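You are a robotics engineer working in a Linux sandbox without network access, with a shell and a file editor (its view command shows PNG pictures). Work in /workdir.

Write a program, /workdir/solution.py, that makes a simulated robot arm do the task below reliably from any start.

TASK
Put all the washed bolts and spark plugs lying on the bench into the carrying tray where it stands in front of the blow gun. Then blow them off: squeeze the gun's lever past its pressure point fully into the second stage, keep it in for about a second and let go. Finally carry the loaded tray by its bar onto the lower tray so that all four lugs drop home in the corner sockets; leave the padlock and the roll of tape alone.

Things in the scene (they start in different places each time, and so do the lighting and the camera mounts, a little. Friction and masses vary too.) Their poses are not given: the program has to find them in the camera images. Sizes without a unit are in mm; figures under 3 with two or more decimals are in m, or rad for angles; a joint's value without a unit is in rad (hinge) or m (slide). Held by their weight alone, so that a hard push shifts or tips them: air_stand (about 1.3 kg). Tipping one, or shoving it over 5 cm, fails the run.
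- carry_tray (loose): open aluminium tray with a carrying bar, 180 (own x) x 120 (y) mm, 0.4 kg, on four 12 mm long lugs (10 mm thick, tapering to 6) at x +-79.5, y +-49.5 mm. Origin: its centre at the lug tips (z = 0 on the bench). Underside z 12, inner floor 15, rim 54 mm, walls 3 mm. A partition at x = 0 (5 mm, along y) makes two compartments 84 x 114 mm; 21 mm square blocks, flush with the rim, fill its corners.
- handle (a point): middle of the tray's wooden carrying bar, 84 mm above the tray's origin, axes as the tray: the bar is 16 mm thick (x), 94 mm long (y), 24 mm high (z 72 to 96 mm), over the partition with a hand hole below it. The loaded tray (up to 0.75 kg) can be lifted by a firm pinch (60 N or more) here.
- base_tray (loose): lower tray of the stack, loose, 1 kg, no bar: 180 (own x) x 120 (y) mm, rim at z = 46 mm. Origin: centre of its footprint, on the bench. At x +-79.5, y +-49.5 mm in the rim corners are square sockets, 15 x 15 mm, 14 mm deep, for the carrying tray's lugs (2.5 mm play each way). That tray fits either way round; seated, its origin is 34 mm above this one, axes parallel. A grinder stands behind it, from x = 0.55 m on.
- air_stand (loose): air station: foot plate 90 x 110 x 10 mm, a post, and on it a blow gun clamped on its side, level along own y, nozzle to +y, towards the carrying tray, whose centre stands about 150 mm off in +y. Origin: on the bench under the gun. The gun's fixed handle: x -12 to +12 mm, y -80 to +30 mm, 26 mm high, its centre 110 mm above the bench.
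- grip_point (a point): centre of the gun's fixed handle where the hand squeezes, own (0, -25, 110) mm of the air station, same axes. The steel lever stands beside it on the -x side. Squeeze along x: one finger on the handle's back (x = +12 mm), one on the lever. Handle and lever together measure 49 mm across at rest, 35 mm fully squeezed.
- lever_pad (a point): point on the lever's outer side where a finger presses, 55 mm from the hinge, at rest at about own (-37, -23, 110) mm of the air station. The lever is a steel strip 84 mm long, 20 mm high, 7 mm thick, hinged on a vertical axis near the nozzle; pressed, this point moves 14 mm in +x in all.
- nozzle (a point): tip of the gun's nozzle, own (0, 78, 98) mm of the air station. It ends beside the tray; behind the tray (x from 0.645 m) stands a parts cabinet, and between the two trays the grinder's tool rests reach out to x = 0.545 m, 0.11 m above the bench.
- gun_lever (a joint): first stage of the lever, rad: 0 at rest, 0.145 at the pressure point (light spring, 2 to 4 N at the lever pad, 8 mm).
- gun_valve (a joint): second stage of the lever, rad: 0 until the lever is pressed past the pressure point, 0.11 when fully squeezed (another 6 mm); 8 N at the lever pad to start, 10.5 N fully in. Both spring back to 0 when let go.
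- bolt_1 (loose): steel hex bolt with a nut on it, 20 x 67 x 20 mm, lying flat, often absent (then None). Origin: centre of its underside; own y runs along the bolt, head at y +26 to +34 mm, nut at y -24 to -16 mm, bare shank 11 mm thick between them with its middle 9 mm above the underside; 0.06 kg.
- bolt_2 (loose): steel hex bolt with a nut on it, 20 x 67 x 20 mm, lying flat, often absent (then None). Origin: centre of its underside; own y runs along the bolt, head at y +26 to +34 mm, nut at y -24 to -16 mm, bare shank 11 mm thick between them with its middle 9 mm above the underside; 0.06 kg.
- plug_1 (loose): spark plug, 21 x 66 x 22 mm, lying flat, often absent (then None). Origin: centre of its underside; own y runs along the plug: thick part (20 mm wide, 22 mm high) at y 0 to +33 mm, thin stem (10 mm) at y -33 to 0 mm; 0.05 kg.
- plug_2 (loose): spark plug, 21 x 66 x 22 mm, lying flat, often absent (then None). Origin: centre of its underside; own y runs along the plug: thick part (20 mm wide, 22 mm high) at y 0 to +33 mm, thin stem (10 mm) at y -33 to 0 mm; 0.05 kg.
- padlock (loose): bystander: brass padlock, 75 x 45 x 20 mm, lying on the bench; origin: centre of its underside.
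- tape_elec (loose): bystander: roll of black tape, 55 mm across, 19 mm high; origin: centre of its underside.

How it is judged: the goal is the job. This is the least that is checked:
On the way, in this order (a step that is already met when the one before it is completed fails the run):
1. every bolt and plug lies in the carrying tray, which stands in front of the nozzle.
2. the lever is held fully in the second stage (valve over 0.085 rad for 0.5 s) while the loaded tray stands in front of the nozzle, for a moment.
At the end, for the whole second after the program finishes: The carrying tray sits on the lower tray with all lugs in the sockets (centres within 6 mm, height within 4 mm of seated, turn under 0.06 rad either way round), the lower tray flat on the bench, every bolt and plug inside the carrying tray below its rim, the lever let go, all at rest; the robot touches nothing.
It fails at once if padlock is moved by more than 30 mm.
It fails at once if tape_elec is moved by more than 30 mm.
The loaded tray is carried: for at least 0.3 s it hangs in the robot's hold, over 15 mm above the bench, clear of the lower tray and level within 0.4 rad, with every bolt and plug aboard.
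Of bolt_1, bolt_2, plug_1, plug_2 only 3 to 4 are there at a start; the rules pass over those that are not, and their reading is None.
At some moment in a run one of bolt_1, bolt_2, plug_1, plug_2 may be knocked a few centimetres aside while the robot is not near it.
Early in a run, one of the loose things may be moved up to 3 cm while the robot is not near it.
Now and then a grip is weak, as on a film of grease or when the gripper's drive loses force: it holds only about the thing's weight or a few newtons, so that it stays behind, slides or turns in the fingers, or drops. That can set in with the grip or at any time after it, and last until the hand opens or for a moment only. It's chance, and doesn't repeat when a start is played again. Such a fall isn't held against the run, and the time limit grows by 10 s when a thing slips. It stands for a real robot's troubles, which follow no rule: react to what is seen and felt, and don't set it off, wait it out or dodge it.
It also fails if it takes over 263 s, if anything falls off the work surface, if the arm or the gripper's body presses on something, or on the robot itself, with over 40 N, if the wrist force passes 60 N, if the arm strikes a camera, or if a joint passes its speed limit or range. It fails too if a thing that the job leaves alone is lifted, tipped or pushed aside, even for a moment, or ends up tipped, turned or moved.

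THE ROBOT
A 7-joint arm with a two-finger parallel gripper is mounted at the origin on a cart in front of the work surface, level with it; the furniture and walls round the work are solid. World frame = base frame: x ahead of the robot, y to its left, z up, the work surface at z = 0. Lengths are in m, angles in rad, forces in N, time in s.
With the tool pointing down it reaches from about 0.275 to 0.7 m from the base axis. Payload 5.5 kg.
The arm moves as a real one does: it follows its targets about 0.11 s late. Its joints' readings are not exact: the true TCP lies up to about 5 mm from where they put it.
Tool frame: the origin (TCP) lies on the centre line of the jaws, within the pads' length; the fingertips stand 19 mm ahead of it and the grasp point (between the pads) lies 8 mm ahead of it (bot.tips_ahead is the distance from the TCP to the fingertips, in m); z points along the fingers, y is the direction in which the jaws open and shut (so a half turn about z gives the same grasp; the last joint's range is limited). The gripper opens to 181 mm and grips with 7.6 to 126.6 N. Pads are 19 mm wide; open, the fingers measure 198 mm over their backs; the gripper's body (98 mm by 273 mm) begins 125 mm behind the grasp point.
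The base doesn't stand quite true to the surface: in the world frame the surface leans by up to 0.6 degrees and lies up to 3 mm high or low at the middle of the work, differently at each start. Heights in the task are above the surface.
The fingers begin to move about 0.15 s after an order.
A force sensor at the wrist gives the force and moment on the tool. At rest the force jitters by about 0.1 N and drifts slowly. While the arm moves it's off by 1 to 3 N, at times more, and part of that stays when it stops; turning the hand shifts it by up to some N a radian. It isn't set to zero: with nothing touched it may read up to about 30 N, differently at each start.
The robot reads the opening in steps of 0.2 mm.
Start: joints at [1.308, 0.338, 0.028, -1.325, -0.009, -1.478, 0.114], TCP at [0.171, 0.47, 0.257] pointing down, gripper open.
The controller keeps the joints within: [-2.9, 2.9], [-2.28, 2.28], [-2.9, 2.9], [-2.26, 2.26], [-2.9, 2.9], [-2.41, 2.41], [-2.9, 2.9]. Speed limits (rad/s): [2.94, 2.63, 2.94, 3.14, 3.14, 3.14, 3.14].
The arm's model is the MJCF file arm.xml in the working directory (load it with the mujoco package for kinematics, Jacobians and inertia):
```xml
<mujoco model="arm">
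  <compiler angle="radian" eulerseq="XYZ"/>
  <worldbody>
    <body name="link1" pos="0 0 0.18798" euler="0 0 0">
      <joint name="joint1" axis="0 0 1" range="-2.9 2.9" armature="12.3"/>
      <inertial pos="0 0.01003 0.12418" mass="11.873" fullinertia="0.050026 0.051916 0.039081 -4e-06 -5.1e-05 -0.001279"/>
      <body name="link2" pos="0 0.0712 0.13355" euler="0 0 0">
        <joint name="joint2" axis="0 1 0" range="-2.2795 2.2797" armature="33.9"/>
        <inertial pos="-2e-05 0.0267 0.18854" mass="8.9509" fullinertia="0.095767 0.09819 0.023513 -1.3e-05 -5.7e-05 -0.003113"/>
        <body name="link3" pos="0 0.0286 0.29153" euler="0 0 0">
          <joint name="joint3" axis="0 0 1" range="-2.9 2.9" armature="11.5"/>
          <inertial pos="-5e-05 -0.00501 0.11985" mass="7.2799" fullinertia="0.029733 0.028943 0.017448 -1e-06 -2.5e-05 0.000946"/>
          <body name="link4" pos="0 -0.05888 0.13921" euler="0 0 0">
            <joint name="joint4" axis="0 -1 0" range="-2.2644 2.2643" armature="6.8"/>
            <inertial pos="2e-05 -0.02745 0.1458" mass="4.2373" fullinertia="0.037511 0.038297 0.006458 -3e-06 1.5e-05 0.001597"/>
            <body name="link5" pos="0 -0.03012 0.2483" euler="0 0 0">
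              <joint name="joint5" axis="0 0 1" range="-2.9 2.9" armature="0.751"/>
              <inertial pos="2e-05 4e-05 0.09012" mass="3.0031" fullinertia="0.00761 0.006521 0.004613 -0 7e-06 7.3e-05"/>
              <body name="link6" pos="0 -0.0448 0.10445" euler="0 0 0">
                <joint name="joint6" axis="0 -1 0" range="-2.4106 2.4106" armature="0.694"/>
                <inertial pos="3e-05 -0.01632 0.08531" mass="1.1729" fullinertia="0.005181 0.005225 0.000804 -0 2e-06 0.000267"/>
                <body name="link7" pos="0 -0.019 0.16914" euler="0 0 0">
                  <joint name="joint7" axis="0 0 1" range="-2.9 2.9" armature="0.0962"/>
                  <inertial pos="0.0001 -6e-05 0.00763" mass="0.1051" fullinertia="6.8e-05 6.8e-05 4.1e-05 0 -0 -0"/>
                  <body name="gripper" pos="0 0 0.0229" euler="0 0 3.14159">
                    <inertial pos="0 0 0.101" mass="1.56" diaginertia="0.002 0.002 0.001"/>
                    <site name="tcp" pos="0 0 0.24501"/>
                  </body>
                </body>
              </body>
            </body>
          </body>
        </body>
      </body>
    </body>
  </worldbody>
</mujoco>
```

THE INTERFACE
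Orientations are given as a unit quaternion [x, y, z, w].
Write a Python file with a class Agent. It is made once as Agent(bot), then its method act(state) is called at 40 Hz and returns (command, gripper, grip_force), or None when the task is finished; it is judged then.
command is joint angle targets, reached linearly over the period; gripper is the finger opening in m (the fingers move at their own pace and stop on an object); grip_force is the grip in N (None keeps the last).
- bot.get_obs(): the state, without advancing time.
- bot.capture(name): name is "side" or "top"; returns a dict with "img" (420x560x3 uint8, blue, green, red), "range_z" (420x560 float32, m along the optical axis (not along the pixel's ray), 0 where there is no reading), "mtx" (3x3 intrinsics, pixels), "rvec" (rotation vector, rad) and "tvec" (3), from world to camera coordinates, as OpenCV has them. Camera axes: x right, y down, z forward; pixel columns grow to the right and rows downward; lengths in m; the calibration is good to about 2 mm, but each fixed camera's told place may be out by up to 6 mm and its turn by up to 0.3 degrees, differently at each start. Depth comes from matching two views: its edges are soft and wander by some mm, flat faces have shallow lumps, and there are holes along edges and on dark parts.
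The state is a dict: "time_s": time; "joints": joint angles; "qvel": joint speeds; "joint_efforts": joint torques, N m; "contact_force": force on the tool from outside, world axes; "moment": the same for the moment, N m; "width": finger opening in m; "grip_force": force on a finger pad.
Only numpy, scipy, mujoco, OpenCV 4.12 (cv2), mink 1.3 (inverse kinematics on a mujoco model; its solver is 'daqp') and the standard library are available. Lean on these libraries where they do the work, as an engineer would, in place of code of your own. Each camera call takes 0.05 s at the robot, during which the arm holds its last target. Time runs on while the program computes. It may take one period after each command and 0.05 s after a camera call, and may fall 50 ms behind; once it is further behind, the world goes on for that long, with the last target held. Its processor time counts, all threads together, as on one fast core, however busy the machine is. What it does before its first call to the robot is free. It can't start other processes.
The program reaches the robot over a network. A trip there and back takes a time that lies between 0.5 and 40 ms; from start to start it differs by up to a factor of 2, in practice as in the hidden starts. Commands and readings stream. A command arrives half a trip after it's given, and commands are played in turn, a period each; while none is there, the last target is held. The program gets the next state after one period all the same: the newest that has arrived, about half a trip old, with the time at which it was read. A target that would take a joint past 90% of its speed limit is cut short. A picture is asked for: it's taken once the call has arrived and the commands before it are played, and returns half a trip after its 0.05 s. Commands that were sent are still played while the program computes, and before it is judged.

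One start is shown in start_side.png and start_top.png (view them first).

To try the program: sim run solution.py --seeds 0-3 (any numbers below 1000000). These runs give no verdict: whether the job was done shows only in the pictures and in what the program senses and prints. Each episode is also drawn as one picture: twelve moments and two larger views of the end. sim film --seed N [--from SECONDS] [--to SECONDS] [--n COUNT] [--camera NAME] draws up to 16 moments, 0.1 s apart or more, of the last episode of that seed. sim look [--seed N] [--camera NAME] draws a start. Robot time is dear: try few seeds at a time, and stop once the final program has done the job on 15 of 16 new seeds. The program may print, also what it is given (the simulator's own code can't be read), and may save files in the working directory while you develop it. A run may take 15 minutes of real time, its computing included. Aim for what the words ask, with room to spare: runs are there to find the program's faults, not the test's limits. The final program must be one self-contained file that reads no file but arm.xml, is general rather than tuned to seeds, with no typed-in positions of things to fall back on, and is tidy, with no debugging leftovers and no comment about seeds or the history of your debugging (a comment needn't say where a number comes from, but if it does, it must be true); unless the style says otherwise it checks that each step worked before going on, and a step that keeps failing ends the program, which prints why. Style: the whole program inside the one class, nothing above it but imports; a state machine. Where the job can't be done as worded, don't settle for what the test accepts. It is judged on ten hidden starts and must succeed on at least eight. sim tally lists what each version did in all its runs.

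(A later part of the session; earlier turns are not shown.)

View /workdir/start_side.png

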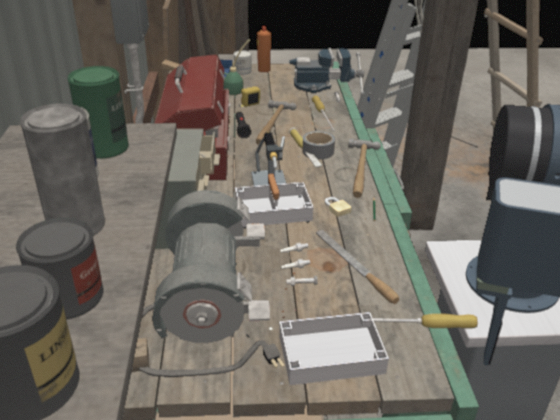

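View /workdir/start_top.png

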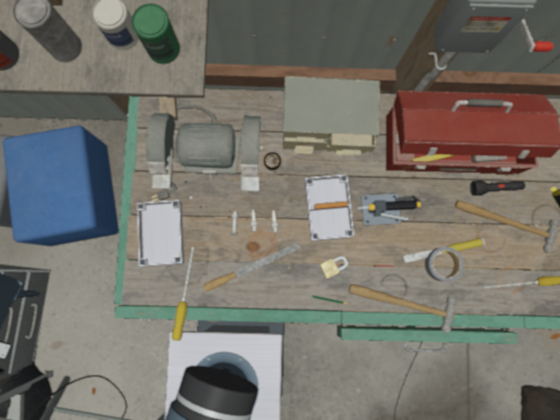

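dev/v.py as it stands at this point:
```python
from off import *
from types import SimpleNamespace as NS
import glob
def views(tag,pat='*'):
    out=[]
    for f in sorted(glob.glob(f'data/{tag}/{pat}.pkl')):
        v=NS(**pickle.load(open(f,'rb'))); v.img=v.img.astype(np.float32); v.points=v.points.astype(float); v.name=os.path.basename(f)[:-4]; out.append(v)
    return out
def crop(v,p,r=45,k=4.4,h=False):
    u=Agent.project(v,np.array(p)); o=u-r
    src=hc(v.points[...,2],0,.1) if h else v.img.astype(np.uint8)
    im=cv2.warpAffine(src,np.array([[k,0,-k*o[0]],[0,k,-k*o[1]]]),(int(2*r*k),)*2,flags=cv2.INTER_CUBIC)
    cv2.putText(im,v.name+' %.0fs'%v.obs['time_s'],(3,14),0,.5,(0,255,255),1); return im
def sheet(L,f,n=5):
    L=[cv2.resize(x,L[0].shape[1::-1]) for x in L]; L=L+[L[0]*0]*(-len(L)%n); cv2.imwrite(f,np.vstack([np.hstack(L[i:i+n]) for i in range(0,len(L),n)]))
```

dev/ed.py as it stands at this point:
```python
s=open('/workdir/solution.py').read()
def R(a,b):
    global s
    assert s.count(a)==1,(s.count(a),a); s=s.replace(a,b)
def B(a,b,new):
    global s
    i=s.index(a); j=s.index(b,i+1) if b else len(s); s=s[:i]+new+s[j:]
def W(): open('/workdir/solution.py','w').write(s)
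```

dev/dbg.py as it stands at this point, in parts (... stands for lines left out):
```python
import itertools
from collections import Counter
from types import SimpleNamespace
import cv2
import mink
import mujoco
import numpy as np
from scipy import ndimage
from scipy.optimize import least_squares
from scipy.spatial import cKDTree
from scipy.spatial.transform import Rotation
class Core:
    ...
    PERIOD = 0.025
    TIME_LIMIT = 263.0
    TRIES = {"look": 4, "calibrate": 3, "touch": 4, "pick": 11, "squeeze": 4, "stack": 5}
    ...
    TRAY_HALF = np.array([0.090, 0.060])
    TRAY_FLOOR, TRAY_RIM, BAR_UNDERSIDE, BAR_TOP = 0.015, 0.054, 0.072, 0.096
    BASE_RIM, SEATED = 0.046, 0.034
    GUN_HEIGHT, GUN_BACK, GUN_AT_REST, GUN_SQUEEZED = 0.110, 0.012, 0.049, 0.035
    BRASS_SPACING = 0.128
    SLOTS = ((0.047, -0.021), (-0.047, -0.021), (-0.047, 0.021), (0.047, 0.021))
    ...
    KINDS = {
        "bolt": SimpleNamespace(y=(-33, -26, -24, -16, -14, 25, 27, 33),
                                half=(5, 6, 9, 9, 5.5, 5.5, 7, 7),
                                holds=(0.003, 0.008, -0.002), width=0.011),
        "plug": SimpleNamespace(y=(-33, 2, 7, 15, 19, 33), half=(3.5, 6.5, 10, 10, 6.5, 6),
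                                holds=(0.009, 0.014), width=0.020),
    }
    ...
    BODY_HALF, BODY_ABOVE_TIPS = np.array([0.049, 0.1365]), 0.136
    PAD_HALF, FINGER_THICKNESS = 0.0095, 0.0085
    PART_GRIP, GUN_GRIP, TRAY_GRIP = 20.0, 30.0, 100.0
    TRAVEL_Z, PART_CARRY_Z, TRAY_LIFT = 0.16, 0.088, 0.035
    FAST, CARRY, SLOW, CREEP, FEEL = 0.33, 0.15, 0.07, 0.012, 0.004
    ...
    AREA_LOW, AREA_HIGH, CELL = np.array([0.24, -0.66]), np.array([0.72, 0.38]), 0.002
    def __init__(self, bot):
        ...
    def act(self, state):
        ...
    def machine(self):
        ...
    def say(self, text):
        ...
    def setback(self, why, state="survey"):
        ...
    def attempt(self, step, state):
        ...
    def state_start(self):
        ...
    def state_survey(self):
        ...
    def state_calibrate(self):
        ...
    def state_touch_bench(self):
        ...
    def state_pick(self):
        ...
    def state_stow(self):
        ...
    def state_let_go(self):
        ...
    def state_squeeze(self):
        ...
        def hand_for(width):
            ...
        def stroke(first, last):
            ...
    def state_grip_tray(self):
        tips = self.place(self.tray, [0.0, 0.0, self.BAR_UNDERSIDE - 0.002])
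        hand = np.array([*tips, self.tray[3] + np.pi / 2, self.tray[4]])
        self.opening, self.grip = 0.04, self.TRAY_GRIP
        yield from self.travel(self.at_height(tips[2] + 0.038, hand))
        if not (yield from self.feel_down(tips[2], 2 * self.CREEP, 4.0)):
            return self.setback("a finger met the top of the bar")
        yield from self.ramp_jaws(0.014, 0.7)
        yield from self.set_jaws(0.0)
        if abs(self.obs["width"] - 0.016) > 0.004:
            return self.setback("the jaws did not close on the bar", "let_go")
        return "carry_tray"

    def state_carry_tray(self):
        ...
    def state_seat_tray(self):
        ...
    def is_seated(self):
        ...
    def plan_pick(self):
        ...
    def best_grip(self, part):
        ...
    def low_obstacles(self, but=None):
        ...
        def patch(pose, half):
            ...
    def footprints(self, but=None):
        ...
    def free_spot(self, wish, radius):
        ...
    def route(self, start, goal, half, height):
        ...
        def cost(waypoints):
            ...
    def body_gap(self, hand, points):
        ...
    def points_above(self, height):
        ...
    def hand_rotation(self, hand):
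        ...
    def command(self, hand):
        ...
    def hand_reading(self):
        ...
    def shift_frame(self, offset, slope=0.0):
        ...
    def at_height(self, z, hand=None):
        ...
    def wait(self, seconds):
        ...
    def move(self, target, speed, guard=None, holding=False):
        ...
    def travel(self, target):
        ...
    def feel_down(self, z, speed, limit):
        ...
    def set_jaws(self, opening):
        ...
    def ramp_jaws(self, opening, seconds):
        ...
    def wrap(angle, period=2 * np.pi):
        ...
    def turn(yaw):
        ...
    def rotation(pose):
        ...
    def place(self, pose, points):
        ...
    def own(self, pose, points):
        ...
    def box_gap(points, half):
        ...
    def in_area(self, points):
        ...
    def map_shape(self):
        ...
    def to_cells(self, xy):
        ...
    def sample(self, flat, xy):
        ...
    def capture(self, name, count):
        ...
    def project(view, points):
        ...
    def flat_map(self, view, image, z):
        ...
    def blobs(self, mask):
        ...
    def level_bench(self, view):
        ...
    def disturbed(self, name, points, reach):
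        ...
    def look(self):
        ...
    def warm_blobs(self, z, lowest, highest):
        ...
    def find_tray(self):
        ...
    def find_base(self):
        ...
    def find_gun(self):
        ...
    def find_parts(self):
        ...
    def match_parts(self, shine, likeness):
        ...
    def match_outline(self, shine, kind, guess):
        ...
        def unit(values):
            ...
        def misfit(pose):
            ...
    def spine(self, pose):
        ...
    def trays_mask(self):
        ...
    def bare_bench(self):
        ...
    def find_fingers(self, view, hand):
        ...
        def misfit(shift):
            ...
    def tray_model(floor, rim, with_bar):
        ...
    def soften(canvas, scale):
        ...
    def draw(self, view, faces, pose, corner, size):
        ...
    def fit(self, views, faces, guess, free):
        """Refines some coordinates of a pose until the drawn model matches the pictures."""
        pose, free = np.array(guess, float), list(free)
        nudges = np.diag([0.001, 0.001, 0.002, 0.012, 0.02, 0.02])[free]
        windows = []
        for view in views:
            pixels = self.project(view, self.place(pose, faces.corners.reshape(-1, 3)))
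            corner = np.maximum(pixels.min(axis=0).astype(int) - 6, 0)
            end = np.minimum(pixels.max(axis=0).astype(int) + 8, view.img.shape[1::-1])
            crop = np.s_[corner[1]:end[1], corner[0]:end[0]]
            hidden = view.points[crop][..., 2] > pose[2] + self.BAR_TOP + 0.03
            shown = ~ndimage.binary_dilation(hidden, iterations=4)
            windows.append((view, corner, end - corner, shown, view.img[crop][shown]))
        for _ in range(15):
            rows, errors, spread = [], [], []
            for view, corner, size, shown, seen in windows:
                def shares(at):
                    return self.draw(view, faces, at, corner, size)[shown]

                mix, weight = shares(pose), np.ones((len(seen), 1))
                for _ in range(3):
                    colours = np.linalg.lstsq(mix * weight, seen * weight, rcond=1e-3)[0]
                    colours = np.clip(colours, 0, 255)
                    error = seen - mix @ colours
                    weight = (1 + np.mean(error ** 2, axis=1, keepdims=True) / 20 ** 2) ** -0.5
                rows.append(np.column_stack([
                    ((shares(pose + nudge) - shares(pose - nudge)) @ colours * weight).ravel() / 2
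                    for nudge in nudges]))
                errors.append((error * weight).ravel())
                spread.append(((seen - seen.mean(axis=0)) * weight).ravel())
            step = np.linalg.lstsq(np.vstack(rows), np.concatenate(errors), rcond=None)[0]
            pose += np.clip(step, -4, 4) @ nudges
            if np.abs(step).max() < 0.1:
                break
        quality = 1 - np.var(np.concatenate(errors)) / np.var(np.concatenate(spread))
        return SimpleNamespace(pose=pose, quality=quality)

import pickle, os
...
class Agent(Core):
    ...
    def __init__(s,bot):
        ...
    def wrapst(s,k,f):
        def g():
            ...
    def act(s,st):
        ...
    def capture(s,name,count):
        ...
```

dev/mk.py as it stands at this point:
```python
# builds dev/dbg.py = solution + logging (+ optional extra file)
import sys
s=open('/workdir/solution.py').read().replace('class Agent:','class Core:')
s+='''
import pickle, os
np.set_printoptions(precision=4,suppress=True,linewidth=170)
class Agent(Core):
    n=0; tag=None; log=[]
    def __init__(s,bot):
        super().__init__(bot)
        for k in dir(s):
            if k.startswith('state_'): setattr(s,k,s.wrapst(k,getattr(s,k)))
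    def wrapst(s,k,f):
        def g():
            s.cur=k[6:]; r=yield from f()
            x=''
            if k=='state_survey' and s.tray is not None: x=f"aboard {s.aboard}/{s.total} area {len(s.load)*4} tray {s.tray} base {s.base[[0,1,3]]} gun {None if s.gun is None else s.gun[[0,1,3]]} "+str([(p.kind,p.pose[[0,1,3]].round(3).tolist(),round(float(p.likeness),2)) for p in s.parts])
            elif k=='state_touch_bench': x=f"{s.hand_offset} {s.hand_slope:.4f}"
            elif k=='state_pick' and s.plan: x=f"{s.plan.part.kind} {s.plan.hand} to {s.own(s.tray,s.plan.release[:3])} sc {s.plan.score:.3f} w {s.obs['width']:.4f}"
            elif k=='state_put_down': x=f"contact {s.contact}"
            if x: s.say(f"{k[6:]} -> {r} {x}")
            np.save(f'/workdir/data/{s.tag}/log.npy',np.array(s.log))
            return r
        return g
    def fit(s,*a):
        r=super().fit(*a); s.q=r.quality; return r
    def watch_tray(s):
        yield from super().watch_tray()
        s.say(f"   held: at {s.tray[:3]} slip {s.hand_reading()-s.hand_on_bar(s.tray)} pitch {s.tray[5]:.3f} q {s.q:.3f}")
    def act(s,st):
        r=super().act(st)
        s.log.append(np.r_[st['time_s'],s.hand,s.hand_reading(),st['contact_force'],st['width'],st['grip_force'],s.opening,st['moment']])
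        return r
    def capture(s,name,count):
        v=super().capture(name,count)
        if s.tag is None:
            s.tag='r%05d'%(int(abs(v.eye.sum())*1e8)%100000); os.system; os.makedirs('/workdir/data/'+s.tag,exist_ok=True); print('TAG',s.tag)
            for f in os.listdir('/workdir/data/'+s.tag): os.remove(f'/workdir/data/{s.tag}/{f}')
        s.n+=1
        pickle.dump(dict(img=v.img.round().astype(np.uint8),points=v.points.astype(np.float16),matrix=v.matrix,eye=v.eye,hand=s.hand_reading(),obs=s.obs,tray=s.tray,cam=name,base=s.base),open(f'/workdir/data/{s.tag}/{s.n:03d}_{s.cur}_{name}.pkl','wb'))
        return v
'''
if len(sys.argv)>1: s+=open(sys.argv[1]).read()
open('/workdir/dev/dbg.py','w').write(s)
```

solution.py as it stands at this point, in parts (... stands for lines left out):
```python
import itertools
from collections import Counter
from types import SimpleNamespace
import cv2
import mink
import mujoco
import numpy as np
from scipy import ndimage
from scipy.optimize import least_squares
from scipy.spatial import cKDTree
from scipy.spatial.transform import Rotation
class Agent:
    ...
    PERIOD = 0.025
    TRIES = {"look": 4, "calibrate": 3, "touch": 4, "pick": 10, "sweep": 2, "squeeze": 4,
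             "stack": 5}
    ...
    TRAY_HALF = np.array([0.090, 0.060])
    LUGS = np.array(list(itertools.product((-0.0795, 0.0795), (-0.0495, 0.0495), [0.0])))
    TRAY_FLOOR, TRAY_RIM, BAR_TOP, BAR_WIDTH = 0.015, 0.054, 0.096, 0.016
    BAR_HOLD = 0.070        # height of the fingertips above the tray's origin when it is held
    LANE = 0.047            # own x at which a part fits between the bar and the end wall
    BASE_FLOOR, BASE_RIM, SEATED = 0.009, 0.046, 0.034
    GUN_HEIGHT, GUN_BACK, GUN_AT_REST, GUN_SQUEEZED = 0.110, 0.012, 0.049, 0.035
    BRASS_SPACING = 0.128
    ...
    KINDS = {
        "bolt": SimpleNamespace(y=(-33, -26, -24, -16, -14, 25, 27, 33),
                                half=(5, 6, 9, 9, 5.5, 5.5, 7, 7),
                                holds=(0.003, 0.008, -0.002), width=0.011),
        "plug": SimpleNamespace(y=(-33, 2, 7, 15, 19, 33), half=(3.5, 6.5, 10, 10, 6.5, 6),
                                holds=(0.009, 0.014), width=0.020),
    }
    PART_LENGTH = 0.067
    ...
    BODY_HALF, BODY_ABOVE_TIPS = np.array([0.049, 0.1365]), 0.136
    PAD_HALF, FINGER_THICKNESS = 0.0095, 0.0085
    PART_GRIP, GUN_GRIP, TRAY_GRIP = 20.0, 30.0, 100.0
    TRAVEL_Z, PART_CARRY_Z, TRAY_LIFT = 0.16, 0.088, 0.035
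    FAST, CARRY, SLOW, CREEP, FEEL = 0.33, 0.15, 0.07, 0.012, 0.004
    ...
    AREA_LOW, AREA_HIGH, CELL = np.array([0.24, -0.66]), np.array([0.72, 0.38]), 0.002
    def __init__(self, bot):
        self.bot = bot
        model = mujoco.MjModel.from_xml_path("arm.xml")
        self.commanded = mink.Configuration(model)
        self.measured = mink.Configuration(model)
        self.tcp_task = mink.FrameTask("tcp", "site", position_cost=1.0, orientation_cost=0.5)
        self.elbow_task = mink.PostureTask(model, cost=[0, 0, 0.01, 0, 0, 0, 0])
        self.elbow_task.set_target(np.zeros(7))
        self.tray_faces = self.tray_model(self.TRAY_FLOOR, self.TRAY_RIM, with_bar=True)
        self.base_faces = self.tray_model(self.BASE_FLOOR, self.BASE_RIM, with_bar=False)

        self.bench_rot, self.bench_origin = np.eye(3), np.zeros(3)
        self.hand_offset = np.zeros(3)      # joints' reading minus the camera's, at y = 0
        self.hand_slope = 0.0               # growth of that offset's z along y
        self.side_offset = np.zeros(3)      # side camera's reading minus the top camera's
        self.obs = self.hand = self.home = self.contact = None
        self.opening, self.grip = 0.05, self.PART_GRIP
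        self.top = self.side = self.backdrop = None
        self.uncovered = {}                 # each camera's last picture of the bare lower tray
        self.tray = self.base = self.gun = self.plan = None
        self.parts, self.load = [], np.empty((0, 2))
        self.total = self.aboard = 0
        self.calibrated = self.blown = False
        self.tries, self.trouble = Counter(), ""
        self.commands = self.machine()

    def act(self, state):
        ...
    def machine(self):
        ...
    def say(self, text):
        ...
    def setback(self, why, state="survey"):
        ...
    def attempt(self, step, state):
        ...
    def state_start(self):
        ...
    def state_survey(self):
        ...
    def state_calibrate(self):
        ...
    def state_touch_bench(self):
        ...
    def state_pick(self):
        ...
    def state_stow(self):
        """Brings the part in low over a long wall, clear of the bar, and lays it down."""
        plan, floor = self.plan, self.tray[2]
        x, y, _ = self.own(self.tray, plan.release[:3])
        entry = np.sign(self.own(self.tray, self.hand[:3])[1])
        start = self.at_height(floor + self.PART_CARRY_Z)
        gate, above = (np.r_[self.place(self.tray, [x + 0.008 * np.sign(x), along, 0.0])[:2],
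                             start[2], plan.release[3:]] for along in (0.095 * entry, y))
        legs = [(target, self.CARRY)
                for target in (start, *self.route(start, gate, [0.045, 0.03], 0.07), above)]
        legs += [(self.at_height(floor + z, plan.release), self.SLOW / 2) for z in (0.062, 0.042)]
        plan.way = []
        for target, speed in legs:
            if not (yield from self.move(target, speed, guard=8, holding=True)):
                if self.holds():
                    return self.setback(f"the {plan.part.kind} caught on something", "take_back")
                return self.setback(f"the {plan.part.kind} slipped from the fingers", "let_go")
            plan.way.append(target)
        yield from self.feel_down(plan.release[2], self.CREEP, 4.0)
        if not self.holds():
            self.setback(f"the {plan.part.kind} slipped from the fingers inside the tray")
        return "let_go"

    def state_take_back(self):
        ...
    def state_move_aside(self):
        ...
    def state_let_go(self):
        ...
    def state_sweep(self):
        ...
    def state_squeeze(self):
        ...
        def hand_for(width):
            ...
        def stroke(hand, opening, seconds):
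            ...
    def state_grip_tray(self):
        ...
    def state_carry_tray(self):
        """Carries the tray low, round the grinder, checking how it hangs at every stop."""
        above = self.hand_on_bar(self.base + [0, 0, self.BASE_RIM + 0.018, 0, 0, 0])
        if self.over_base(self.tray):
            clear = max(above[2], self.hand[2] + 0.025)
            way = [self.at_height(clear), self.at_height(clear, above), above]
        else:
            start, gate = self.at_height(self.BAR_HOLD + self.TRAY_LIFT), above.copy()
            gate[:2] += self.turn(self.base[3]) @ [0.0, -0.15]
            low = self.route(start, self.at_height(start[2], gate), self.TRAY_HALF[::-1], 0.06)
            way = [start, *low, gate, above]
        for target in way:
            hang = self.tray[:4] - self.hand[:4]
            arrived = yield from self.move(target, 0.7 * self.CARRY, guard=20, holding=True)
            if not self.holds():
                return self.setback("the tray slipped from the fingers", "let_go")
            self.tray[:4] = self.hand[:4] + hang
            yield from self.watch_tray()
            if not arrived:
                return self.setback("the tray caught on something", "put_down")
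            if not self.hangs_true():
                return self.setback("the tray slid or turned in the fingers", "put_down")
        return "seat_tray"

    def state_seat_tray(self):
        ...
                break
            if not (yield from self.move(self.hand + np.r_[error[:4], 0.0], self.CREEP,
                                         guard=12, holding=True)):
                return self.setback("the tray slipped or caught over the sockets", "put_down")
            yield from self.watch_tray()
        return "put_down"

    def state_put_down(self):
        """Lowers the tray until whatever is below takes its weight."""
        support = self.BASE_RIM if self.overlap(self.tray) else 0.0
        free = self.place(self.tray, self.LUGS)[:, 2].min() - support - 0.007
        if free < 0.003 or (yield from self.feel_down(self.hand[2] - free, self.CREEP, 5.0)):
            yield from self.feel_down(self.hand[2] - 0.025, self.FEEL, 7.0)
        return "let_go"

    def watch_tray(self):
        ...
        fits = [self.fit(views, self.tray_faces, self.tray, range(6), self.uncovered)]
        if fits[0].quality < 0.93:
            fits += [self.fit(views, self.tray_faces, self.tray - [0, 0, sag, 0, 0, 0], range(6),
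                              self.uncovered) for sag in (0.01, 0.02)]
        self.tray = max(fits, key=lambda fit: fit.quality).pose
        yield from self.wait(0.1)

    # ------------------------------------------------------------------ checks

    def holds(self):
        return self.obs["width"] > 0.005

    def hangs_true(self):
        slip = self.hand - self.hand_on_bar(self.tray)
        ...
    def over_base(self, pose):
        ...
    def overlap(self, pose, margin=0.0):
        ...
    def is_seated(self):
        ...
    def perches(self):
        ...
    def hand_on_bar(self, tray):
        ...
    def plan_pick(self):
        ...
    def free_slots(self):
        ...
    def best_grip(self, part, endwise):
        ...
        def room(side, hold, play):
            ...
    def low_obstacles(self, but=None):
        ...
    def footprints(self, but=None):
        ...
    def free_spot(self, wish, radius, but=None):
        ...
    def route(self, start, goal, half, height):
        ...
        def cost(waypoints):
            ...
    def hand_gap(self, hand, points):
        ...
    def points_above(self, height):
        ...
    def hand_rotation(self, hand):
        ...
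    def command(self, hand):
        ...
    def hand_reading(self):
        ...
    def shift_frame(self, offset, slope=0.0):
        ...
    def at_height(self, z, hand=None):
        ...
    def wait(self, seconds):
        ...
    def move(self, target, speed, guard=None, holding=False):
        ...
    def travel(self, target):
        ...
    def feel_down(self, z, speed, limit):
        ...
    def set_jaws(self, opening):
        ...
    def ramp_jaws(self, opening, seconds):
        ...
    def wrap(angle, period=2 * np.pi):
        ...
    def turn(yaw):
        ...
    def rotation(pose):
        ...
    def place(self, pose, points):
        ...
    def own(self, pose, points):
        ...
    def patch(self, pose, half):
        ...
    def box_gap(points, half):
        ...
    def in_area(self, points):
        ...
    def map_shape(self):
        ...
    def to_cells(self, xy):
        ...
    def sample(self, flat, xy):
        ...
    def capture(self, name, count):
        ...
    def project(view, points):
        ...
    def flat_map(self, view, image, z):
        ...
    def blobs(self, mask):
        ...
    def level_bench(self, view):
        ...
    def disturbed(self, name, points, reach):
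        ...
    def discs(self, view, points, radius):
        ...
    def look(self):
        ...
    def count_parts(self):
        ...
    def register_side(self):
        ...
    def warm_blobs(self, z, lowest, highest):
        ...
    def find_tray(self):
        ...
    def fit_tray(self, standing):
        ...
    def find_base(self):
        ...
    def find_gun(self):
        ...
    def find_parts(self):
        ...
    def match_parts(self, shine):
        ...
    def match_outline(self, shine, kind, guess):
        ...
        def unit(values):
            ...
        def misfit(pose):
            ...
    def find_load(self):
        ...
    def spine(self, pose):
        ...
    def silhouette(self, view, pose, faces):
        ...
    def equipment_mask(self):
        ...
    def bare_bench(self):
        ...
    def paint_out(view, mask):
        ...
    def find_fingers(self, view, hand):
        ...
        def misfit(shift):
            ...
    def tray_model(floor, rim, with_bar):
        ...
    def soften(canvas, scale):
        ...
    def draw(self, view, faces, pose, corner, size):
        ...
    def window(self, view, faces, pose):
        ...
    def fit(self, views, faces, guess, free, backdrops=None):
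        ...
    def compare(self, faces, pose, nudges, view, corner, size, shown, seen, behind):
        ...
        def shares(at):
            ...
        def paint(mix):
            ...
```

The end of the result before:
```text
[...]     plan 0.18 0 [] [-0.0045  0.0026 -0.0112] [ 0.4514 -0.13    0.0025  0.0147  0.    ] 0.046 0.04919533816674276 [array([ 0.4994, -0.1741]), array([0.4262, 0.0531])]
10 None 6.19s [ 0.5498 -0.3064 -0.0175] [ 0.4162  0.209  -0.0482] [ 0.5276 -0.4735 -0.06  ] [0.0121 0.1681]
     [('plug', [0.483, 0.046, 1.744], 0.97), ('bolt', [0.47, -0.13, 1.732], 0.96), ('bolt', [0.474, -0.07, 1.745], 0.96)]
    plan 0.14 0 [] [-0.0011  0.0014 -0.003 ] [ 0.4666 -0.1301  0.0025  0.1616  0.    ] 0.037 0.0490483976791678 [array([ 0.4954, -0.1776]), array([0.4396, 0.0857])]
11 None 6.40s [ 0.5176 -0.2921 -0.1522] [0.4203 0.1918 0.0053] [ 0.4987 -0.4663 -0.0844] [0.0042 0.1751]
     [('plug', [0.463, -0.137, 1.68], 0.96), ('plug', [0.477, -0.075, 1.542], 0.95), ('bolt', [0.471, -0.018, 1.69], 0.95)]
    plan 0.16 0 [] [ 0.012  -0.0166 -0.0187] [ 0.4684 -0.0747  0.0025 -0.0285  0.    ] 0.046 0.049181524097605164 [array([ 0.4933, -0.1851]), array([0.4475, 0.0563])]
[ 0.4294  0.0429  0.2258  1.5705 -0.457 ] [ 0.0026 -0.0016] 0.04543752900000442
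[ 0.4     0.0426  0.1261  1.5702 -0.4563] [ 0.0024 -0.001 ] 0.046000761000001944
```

```bash
cd /workdir; export OMP_NUM_THREADS=1 OPENBLAS_NUM_THREADS=1; sed -i 's/^        self.bot = bot$/        self.bot = bot\n        cv2.setNumThreads(1)/' solution.py; cat > dev/i.py <<'E'
from v import *
import copy,cProfile,pstats
class Rp(Agent):
    def capture(s,n,c):
        v=copy.copy(s.cur[n]); v.name=n
        if n=='side': v.eye=v.eye-s.side_offset; v.points=v.points-s.side_offset
        return v
a=Rp(None); V=views('r45420')[1:]
for t,s in zip(V,V[1:]):
    if not(t.name.endswith('top') and s.name.endswith('side')): continue
    a.cur=dict(top=t,side=s); t0=time.process_time()
    if 'survey' in t.name:
        m=a.look(); a.calibrated=True
        print(t.name,m,'%.2f'%(time.process_time()-t0),a.tray,a.aboard,len(a.load)*4,a.find_load()[1],len(a.parts),a.perches(),a.is_seated())
    else:
        g=np.r_[t.hand[:2],t.hand[2]-(.07 if '021' in t.name else .04),t.hand[3]-np.pi/2,0,0]
        for dz in(0,.01,.02):
            f=a.fit([a.capture('top',1),a.capture('side',1)],a.tray_faces,g+[0,0,dz,0,0,0],range(6),a.uncovered);print('  ',t.name,f.pose-g,f.quality,'%.2f'%(time.process_time()-t0))
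print(a.base)
E
python dev/i.py
```

```text
002_survey_top None 1.15 [ 0.5219 -0.2805  0.      0.0305  0.      0.    ] 0 0 0 4 [] False
005_survey_top None 0.33 [ 0.5219 -0.2805  0.      0.0305  0.      0.    ] 0 0 0 4 [] False
007_survey_top None 0.34 [ 0.5221 -0.2802  0.      0.0335  0.      0.    ] 1 388 1 3 [] False
009_survey_top None 0.32 [ 0.5261 -0.3463  0.      0.0569  0.      0.    ] 1 1184 2 3 [] False
011_survey_top None 0.31 [ 0.5306 -0.3695  0.      0.0375  0.      0.    ] 1 924 2 3 [] False
013_survey_top None 0.30 [ 0.5306 -0.3694  0.      0.0373  0.      0.    ] 2 1704 2 2 [] False
015_survey_top None 0.30 [ 0.5308 -0.3695  0.      0.036   0.      0.    ] 3 2576 3 1 [] False
017_survey_top None 0.29 [ 0.5309 -0.3695  0.      0.0361  0.      0.    ] 4 3300 4 0 [] False
019_survey_top None 0.29 [ 0.5309 -0.3695  0.      0.0362  0.      0.    ] 4 3204 4 0 [] False
   021_seat_tray_top [-0.0014 -0.0073  0.0006  0.0014 -0.0198  0.0023] 0.9643233364339587 0.55
   021_seat_tray_top [-0.0015 -0.0077  0.0004  0.0019 -0.0214  0.0026] 0.9610399736402844 1.30
   021_seat_tray_top [-0.0015 -0.0078  0.0005  0.002  -0.0202  0.0023] 0.9548227172818338 2.05
023_survey_top None 1.03 [ 0.4194  0.1844  0.034  -0.0931 -0.0123 -0.0002] 4 3256 4 0 [] True
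   025_seat_tray_top [-0.0012 -0.0083  0.0047  0.004  -0.0137  0.0025] 0.9548633668561284 0.81
   025_seat_tray_top [-0.0012 -0.0082  0.0047  0.0034 -0.0131  0.003 ] 0.9485258166302732 1.49
   025_seat_tray_top [-0.0013 -0.0081  0.0049  0.0038 -0.0103  0.0061] 0.9398290583422576 2.16
027_survey_top None 0.98 [ 0.419   0.1843  0.034  -0.0843 -0.0124 -0.0018] 4 2924 5 0 [] True
   029_seat_tray_top [-0.0015 -0.0079  0.0045  0.0012 -0.0136  0.0033] 0.9499419146029281 0.73
   029_seat_tray_top [-0.0015 -0.0082  0.0044  0.0018 -0.0158  0.0028] 0.9440701434004702 1.48
   029_seat_tray_top [-0.0015 -0.008   0.0047  0.0022 -0.0121  0.0037] 0.935801992554397 2.22
031_survey_top None 1.00 [ 0.4157  0.1849  0.034  -0.0966 -0.0121  0.0016] 4 3436 4 0 [] True
   033_seat_tray_top [-0.0016 -0.0085  0.0044  0.0019 -0.01    0.0042] 0.9478662321018761 0.74
   033_seat_tray_top [-0.0016 -0.0085  0.0044  0.0019 -0.0097  0.0044] 0.9425140414216995 1.41
   033_seat_tray_top [-0.0016 -0.0085  0.0044  0.0022 -0.009   0.0042] 0.935177749774847 2.13
035_survey_top None 1.05 [ 0.4141  0.1833  0.0343 -0.0979 -0.0112  0.0011] 4 3284 5 0 [] True
   037_seat_tray_top [-0.0012 -0.0089  0.005   0.0017 -0.0095  0.0044] 0.9472203082447284 0.81
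   037_seat_tray_top [-0.0012 -0.0089  0.0051  0.0016 -0.0091  0.0049] 0.9419194964506573 1.49
   037_seat_tray_top [-0.0012 -0.0089  0.0051  0.0016 -0.0086  0.005 ] 0.935961275680899 2.32
039_survey_top None 0.91 [ 0.4189  0.1758  0.0463 -0.0901 -0.0098  0.0028] 4 3468 4 0 [] False
[ 0.4204  0.1849  0.     -0.0932  0.      0.    ]
```

```bash
cd /workdir/dev; cat > p2.py <<'E'
from ed import *
B('        return "carry_tray"\n','    def state_put_down','''        return "lift_off" if self.over_base(self.tray) else "carry_tray"

    def state_carry_tray(self):
        """Carries the tray low, round the grinder, and raises it beside the lower tray."""
        start, beside = self.at_height(self.hand[2] + self.TRAY_LIFT), self.hand_by_base(-0.15)
        low = self.route(start, self.at_height(start[2], beside), self.TRAY_HALF[::-1], 0.06)
        return (yield from self.carry([start, *low, beside])) or "seat_tray"

    def state_lift_off(self):
        """Takes a badly placed tray aside and sees whether the lower tray has shifted."""
        beside = self.hand_by_base(-0.15)
        clear = max(beside[2], self.hand[2] + 0.03)
        way = [self.at_height(clear), self.at_height(clear, beside), beside]
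        if mishap := (yield from self.carry(way)):
            return mishap
        now = self.capture("side", 2)
        before = SimpleNamespace(**{**vars(now), "img": self.uncovered["side"]})
        old, new = (self.fit([view], self.base_faces, self.base, (0, 1, 3)) for view in (before, now))
        self.base = self.base + new.pose - old.pose
        return "seat_tray"

    def state_seat_tray(self):
        """Lines the lugs up just above the sockets, by sight."""
        if mishap := (yield from self.carry([self.hand_by_base(0.0)])):
            return mishap
        for _ in range(4):
            error = self.base - self.tray
            error[2] = self.BASE_RIM + 0.007 - self.place(self.tray, self.LUGS)[:, 2].min()
            if np.hypot(*error[:2]) < 0.0012 and abs(error[2]) < 0.002 and abs(error[3]) < 0.008:
                break
            if mishap := (yield from self.carry([self.hand + np.r_[error[:4], 0.0]], self.CREEP)):
                return mishap
        return "put_down"

''')
B('    def watch_tray','    # ------------------------------------------------------------------ checks','''    def carry(self, way, speed=0.1):
        """Moves the held tray, checking it at every stop; after a mishap, the next state."""
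        for target in way:
            hang = self.tray[:5] - self.hand
            arrived = yield from self.move(target, speed, guard=20, holding=True)
            yield from self.wait(0.3)
            if not self.holds():
                return self.setback("the tray slipped from the fingers", "let_go")
            views = self.capture("top", 1), self.capture("side", 1)
            guess = np.r_[self.hand + hang, 0.0]
            self.tray = self.fit(views, self.tray_faces, guess, range(6), self.uncovered).pose
            yield from self.wait(0.1)
            if not arrived:
                return self.setback("the tray caught on something", "put_down")
            if not self.hangs_true():
                return self.setback("the tray slid or turned in the fingers", "put_down")
        return None

''')
R('''        support = self.BASE_RIM if''','''        if not self.holds():
            return self.setback("the tray slipped from the fingers", "let_go")
        support = self.BASE_RIM if''')
R("max() < 0.1:\n                break","max() < 0.15:\n                break")
W()
s=open('mk.py').read()
a=s.index("    def watch_tray");b=s.index("    def act(s")
s=s[:a]+'''    def hangs_true(s):
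        s.say(f"   held: at {s.tray[:3]} slip {s.hand_reading()-s.hand_on_bar(s.tray)} pitch {s.tray[5]:.3f} q {s.q:.3f}")
        return super().hangs_true()
'''+s[b:]
open('mk.py','w').write(s)
E
python p2.py; cd ..; python dev/mk.py; time sim run dev/dbg.py --seeds 0-2
```

```text
seed 0: stopped at 103.07 s: the program stopped with an error, or used up its computing time (103.07 s, 2.58 s of it while the program computed)
  peaks (forces smoothed over 0.04 s; joint_speed as a share of its limit): {'wrist_N': 16.84, 'joint_speed': 0.66}
  printed:
    Traceback (most recent call last):
      File "/workdir/dev/dbg.py", line 1098, in act
        r=super().act(st)
      File "/workdir/dev/dbg.py", line 91, in act
        return next(self.commands, None)
      File "/workdir/dev/dbg.py", line 98, in machine
        state = yield from getattr(self, "state_" + state)()
                ^^^^^^^^^^^^^^^^^^^^^^^^^^^^^^^^^^^^^^^^^^^^
      File "/workdir/dev/dbg.py", line 1082, in g
        s.cur=k[6:]; r=yield from f()
                       ^^^^^^^^^^^^^^
      File "/workdir/dev/dbg.py", line 303, in state_carry_tray
        start, beside = self.at_height(self.hand[2] + self.TRAY_LIFT), self.hand_by_base(-0.15)
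                                                                       ^^^^^^^^^^^^^^^^^
    AttributeError: 'Agent' object has no attribute 'hand_by_base'. Did you mean: 'hand_on_bar'?
    TAG r62023
    [  2.2 s] survey -> calibrate aboard 0/3 area 0 tray [ 0.5549 -0.3001  0.     -0.0638  0.      0.    ] base [ 0.4232  0.205  -0.1538] gun [ 0.5208 -0.4728 -0.0909] [('plug', [0.493, -0.074, 1.749], 0.97), ('bolt', [0.479, -0.139, 1.536], 0.97), ('plug', [0.459, -0.018, 1.604], 0.96)]
    [ 23.0 s] touch_bench -> survey [-0.002   0.0009 -0.0022] -0.0011
    [ 25.9 s] survey -> pick aboard 0/3 area 0 tray [ 0.5549 -0.3001  0.     -0.0637  0.      0.    ] base [ 0.4232  0.205  -0.1538] gun [ 0.5208 -0.4728 -0.0912] [('plug', [0.494, -0.074, 1.75], 0.97), ('bolt', [0.479, -0.139, 1.539], 0.97), ('plug', [0.459, -0.018, 1.614], 0.96)]
    [ 32.6 s] pick -> stow bolt [ 0.4762 -0.1388  0.0025 -0.0316  0.    ] to [-0.05  -0.021  0.019] sc 0.049 w 0.0103
    [ 43.5 s] survey -> pick aboard 1/3 area 1228 tray [ 0.5549 -0.3001  0.     -0.0637  0.      0.    ] base [ 0.4232  0.205  -0.1538] gun [ 0.5208 -0.4728 -0.0909] [('plug', [0.493, -0.074, 1.75], 0.97), ('plug', [0.459, -0.018, 1.611], 0.96)]
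    [ 49.7 s] pick -> stow plug [ 0.4501 -0.018   0.0025  0.0399  0.    ] to [ 0.038 -0.021  0.019] sc 0.049 w 0.0199
    [ 61.9 s] survey -> pick aboard 2/3 area 1788 tray [ 0.5547 -0.3001  0.     -0.0647  0.      0.    ] base [ 0.4232  0.205  -0.154 ] gun [ 0.5208 -0.4728 -0.0912] [('plug', [0.493, -0.074, 1.75], 0.97)]
    [ 68.3 s] pick -> stow plug [ 0.4846 -0.0755  0.0025  0.1793  0.    ] to [0.038 0.021 0.019] sc 0.046 w 0.0199
    [ 80.0 s] survey -> squeeze aboard 3/3 area 2520 tray [ 0.5547 -0.3001  0.     -0.065   0.      0.    ] base [ 0.4232  0.205  -0.1539] gun [ 0.5207 -0.4729 -0.0923] []
    [ 96.4 s] survey -> grip_tray aboard 3/3 area 2532 tray [ 0.5547 -0.3001  0.     -0.065   0.      0.    ] base [ 0.4232  0.205  -0.1538] gun [ 0.5161 -0.4729 -0.0929] []
seed 1: ran (78.7 s, 4.85 s of it while the program computed)
  peaks (forces smoothed over 0.04 s; joint_speed as a share of its limit): {'wrist_N': 17.72, 'joint_speed': 0.63}
  printed:
    TAG r45420
    [  2.0 s] survey -> calibrate aboard 0/4 area 0 tray [ 0.5219 -0.2804  0.      0.0307  0.      0.    ] base [ 0.4205  0.1849 -0.0937] gun [ 0.507  -0.4477  0.0146] [('plug', [0.453, -0.125, 1.43], 0.97), ('plug', [0.477, -0.071, 1.45], 0.97), ('bolt', [0.482, 0.055, 1.618], 0.95), ('bolt', [0.469, -0.005, 1.717], 0.95)]
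    [ 22.8 s] touch_bench -> survey [ 0.0062 -0.0057 -0.0024] -0.0046
    [ 25.7 s] survey -> pick aboard 0/4 area 0 tray [ 0.5219 -0.2804  0.      0.0306  0.      0.    ] base [ 0.4205  0.1849 -0.0937] gun [ 0.507  -0.4477  0.0146] [('plug', [0.477, -0.071, 1.451], 0.97), ('plug', [0.453, -0.125, 1.428], 0.97), ('bolt', [0.469, -0.005, 1.719], 0.96), ('bolt', [0.482, 0.055, 1.633], 0.96)]
    [ 31.9 s] pick -> stow bolt [0.4788 0.0548 0.0025 0.0619 0.    ] to [ 0.044 -0.021  0.019] sc 0.049 w 0.0103
    [ 32.4 s] the bolt slipped from the fingers
    [ 36.2 s] survey -> pick aboard 0/4 area 0 tray [ 0.5219 -0.2804  0.      0.0306  0.      0.    ] base [ 0.4205  0.1849 -0.0937] gun [ 0.507  -0.4478  0.014 ] [('plug', [0.477, -0.071, 1.451], 0.97), ('plug', [0.453, -0.125, 1.429], 0.97), ('bolt', [0.469, -0.005, 1.72], 0.96), ('bolt', [0.471, 0.052, 1.627], 0.95)]
    [ 42.3 s] pick -> stow bolt [0.4683 0.0519 0.0025 0.0558 0.    ] to [ 0.044 -0.021  0.019] sc 0.049 w 0.0103
    [ 54.7 s] survey -> pick aboard 1/4 area 824 tray [ 0.5219 -0.2804  0.      0.0305  0.      0.    ] base [ 0.4205  0.1849 -0.0938] gun [ 0.5069 -0.4477  0.0134] [('plug', [0.453, -0.125, 1.427], 0.97), ('plug', [0.452, -0.008, 1.292], 0.85), ('bolt', [0.467, 0.007, 1.237], 0.82)]
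    [ 61.2 s] pick -> stow plug [ 0.4438 -0.1233  0.0025 -0.1436  0.    ] to [-0.056 -0.021  0.019] sc 0.049 w 0.0199
    [ 71.9 s] survey -> pick aboard 2/4 area 1688 tray [ 0.5177 -0.2799  0.      0.0023  0.      0.    ] base [ 0.4205  0.1849 -0.0937] gun [ 0.507  -0.4478  0.014 ] [('plug', [0.452, -0.009, 1.295], 0.85), ('bolt', [0.467, 0.008, 1.236], 0.82)]
    [ 71.9 s] no part on the bench can be gripped and stowed safely
    [ 72.7 s] survey -> pick aboard 2/4 area 1672 tray [ 0.5177 -0.2799  0.      0.0024  0.      0.    ] base [ 0.4205  0.1849 -0.0937] gun [ 0.507  -0.4477  0.0146] [('plug', [0.452, -0.009, 1.294], 0.85), ('bolt', [0.467, 0.007, 1.237], 0.82)]
    [ 72.7 s] no part on the bench can be gripped and stowed safely
    [ 73.4 s] survey -> pick aboard 2/4 area 1684 tray [ 0.5177 -0.2799  0.      0.0024  0.      0.    ] base [ 0.4205  0.1849 -0.0937] gun [ 0.507  -0.4478  0.014 ] [('plug', [0.452, -0.009, 1.297], 0.85), ('bolt', [0.467, 0.007, 1.238], 0.82)]
    [ 73.4 s] no part on the bench can be gripped and stowed safely
    [ 74.1 s] survey -> pick aboard 2/4 area 1668 tray [ 0.5177 -0.2799  0.      0.0024  0.      0.    ] base [ 0.4205  0.1849 -0.0936] gun [ 0.507  -0.4478  0.014 ] [('plug', [0.452, -0.009, 1.294], 0.85), ('bolt', [0.467, 0.008, 1.24], 0.82)]
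    [ 74.1 s] no part on the bench can be gripped and stowed safely
    [ 74.9 s] survey -> pick aboard 2/4 area 1676 tray [ 0.5177 -0.2799  0.      0.0024  0.      0.    ] base [ 0.4205  0.1849 -0.0937] gun [ 0.507  -0.4478  0.014 ] [('plug', [0.452, -0.009, 1.297], 0.85), ('bolt', [0.467, 0.007, 1.237], 0.82)]
    [ 74.9 s] no part on the bench can be gripped and stowed safely
    [ 75.6 s] survey -> pick aboard 2/4 area 1668 tray [ 0.5177 -0.2799  0.      0.0022  0.      0.    ] base [ 0.4205  0.1849 -0.0937] gun [ 0.507  -0.4478  0.014 ] [('plug', [0.452, -0.009, 1.3], 0.85), ('bolt', [0.467, 0.008, 1.238], 0.82)]
    [ 75.6 s] no part on the bench can be gripped and stowed safely
    [ 76.3 s] survey -> pick aboard 2/4 area 1688 tray [ 0.5177 -0.2799  0.      0.0023  0.      0.    ] base [ 0.4205  0.1849 -0.0937] gun [ 0.507  -0.4477  0.0146] [('plug', [0.452, -0.009, 1.297], 0.85), ('bolt', [0.467, 0.007, 1.242], 0.82)]
    [ 76.3 s] no part on the bench can be gripped and stowed safely
    [ 77.1 s] survey -> failed aboard 2/4 area 1684 tray [ 0.5177 -0.2799  0.      0.0024  0.      0.    ] base [ 0.4205  0.1849 -0.0937] gun [ 0.507  -0.4477  0.0146] [('plug', [0.452, -0.009, 1.294], 0.85), ('bolt', [0.467, 0.008, 1.247], 0.82)]
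    [ 77.1 s] giving up: 'pick' keeps failing (no part on the bench can be gripped and stowed safely)
seed 2: stopped at 121.33 s: the program stopped with an error, or used up its computing time (121.33 s, 3.12 s of it while the program computed)
  peaks (forces smoothed over 0.04 s; joint_speed as a share of its limit): {'wrist_N': 17.72, 'joint_speed': 0.67}
  printed:
    Traceback (most recent call last):
      File "/workdir/dev/dbg.py", line 1098, in act
        r=super().act(st)
      File "/workdir/dev/dbg.py", line 91, in act
        return next(self.commands, None)
      File "/workdir/dev/dbg.py", line 98, in machine
        state = yield from getattr(self, "state_" + state)()
                ^^^^^^^^^^^^^^^^^^^^^^^^^^^^^^^^^^^^^^^^^^^^
      File "/workdir/dev/dbg.py", line 1082, in g
        s.cur=k[6:]; r=yield from f()
                       ^^^^^^^^^^^^^^
      File "/workdir/dev/dbg.py", line 303, in state_carry_tray
        start, beside = self.at_height(self.hand[2] + self.TRAY_LIFT), self.hand_by_base(-0.15)
                                                                       ^^^^^^^^^^^^^^^^^
    AttributeError: 'Agent' object has no attribute 'hand_by_base'. Did you mean: 'hand_on_bar'?
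    TAG r30159
    [  2.2 s] survey -> calibrate aboard 0/4 area 0 tray [ 0.5407 -0.2984  0.     -0.1534  0.      0.    ] base [ 0.4168  0.1962 -0.106 ] gun [ 0.5143 -0.4703 -0.0744] [('bolt', [0.471, -0.131, 1.439], 0.96), ('plug', [0.482, 0.052, 1.6], 0.96), ('plug', [0.497, -0.071, 1.659], 0.95), ('bolt', [0.469, -0.012, 1.622], 0.94)]
    [ 24.4 s] touch_bench -> survey [-0.0027 -0.0006 -0.0049] -0.0038
    [ 27.3 s] survey -> pick aboard 0/4 area 0 tray [ 0.5407 -0.2984  0.     -0.1534  0.      0.    ] base [ 0.4168  0.1962 -0.1059] gun [ 0.5143 -0.4703 -0.0744] [('bolt', [0.471, -0.131, 1.438], 0.97), ('plug', [0.497, -0.071, 1.656], 0.96), ('plug', [0.482, 0.052, 1.604], 0.96), ('bolt', [0.469, -0.012, 1.627], 0.95)]
    [ 33.5 s] pick -> stow plug [0.4734 0.052  0.0025 0.0331 0.    ] to [ 0.038 -0.021  0.019] sc 0.049 w 0.0199
    [ 46.0 s] survey -> pick aboard 1/4 area 556 tray [ 0.5407 -0.2984  0.     -0.153   0.      0.    ] base [ 0.4168  0.1962 -0.1059] gun [ 0.5143 -0.4703 -0.0744] [('bolt', [0.471, -0.131, 1.437], 0.97), ('plug', [0.497, -0.071, 1.655], 0.96), ('bolt', [0.469, -0.012, 1.628], 0.95)]
    [ 52.3 s] pick -> stow bolt [ 0.4662 -0.012   0.0025  0.0577  0.    ] to [-0.05  -0.021  0.019] sc 0.049 w 0.0103
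    [ 63.8 s] survey -> pick aboard 2/4 area 832 tray [ 0.5404 -0.2983  0.     -0.1527  0.      0.    ] base [ 0.4168  0.1962 -0.1059] gun [ 0.5143 -0.4703 -0.0744] [('bolt', [0.471, -0.131, 1.437], 0.97), ('plug', [0.497, -0.071, 1.657], 0.96)]
    [ 70.2 s] pick -> stow plug [ 0.4884 -0.0714  0.0025  0.0861  0.    ] to [ 0.038 -0.021  0.019] sc 0.049 w 0.0199
    [ 82.2 s] survey -> pick aboard 3/4 area 1488 tray [ 0.5404 -0.2983  0.     -0.1526  0.      0.    ] base [ 0.4168  0.1962 -0.106 ] gun [ 0.5143 -0.4703 -0.0744] [('bolt', [0.471, -0.131, 1.436], 0.97)]
    [ 88.7 s] pick -> stow bolt [ 0.4677 -0.1304  0.0025 -0.1347  0.    ] to [0.044 0.021 0.019] sc 0.047 w 0.0103
    [ 98.3 s] survey -> squeeze aboard 4/4 area 2384 tray [ 0.5405 -0.2983  0.     -0.1537  0.      0.    ] base [ 0.4168  0.1962 -0.1059] gun [ 0.5143 -0.4703 -0.0744] []
    [114.6 s] survey -> grip_tray aboard 4/4 area 2408 tray [ 0.5405 -0.2983  0.     -0.1538  0.      0.    ] base [ 0.4168  0.1962 -0.1058] gun [ 0.5112 -0.4703 -0.0674] []
seed 0 drawn, picture: /workdir/pics/film_20_0.png
seed 1 drawn, picture: /workdir/pics/film_20_1.png
seed 2 drawn, picture: /workdir/pics/film_20_2.png
3 run

real	2m52.348s
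user	0m0.026s
sys	0m0.009s
```

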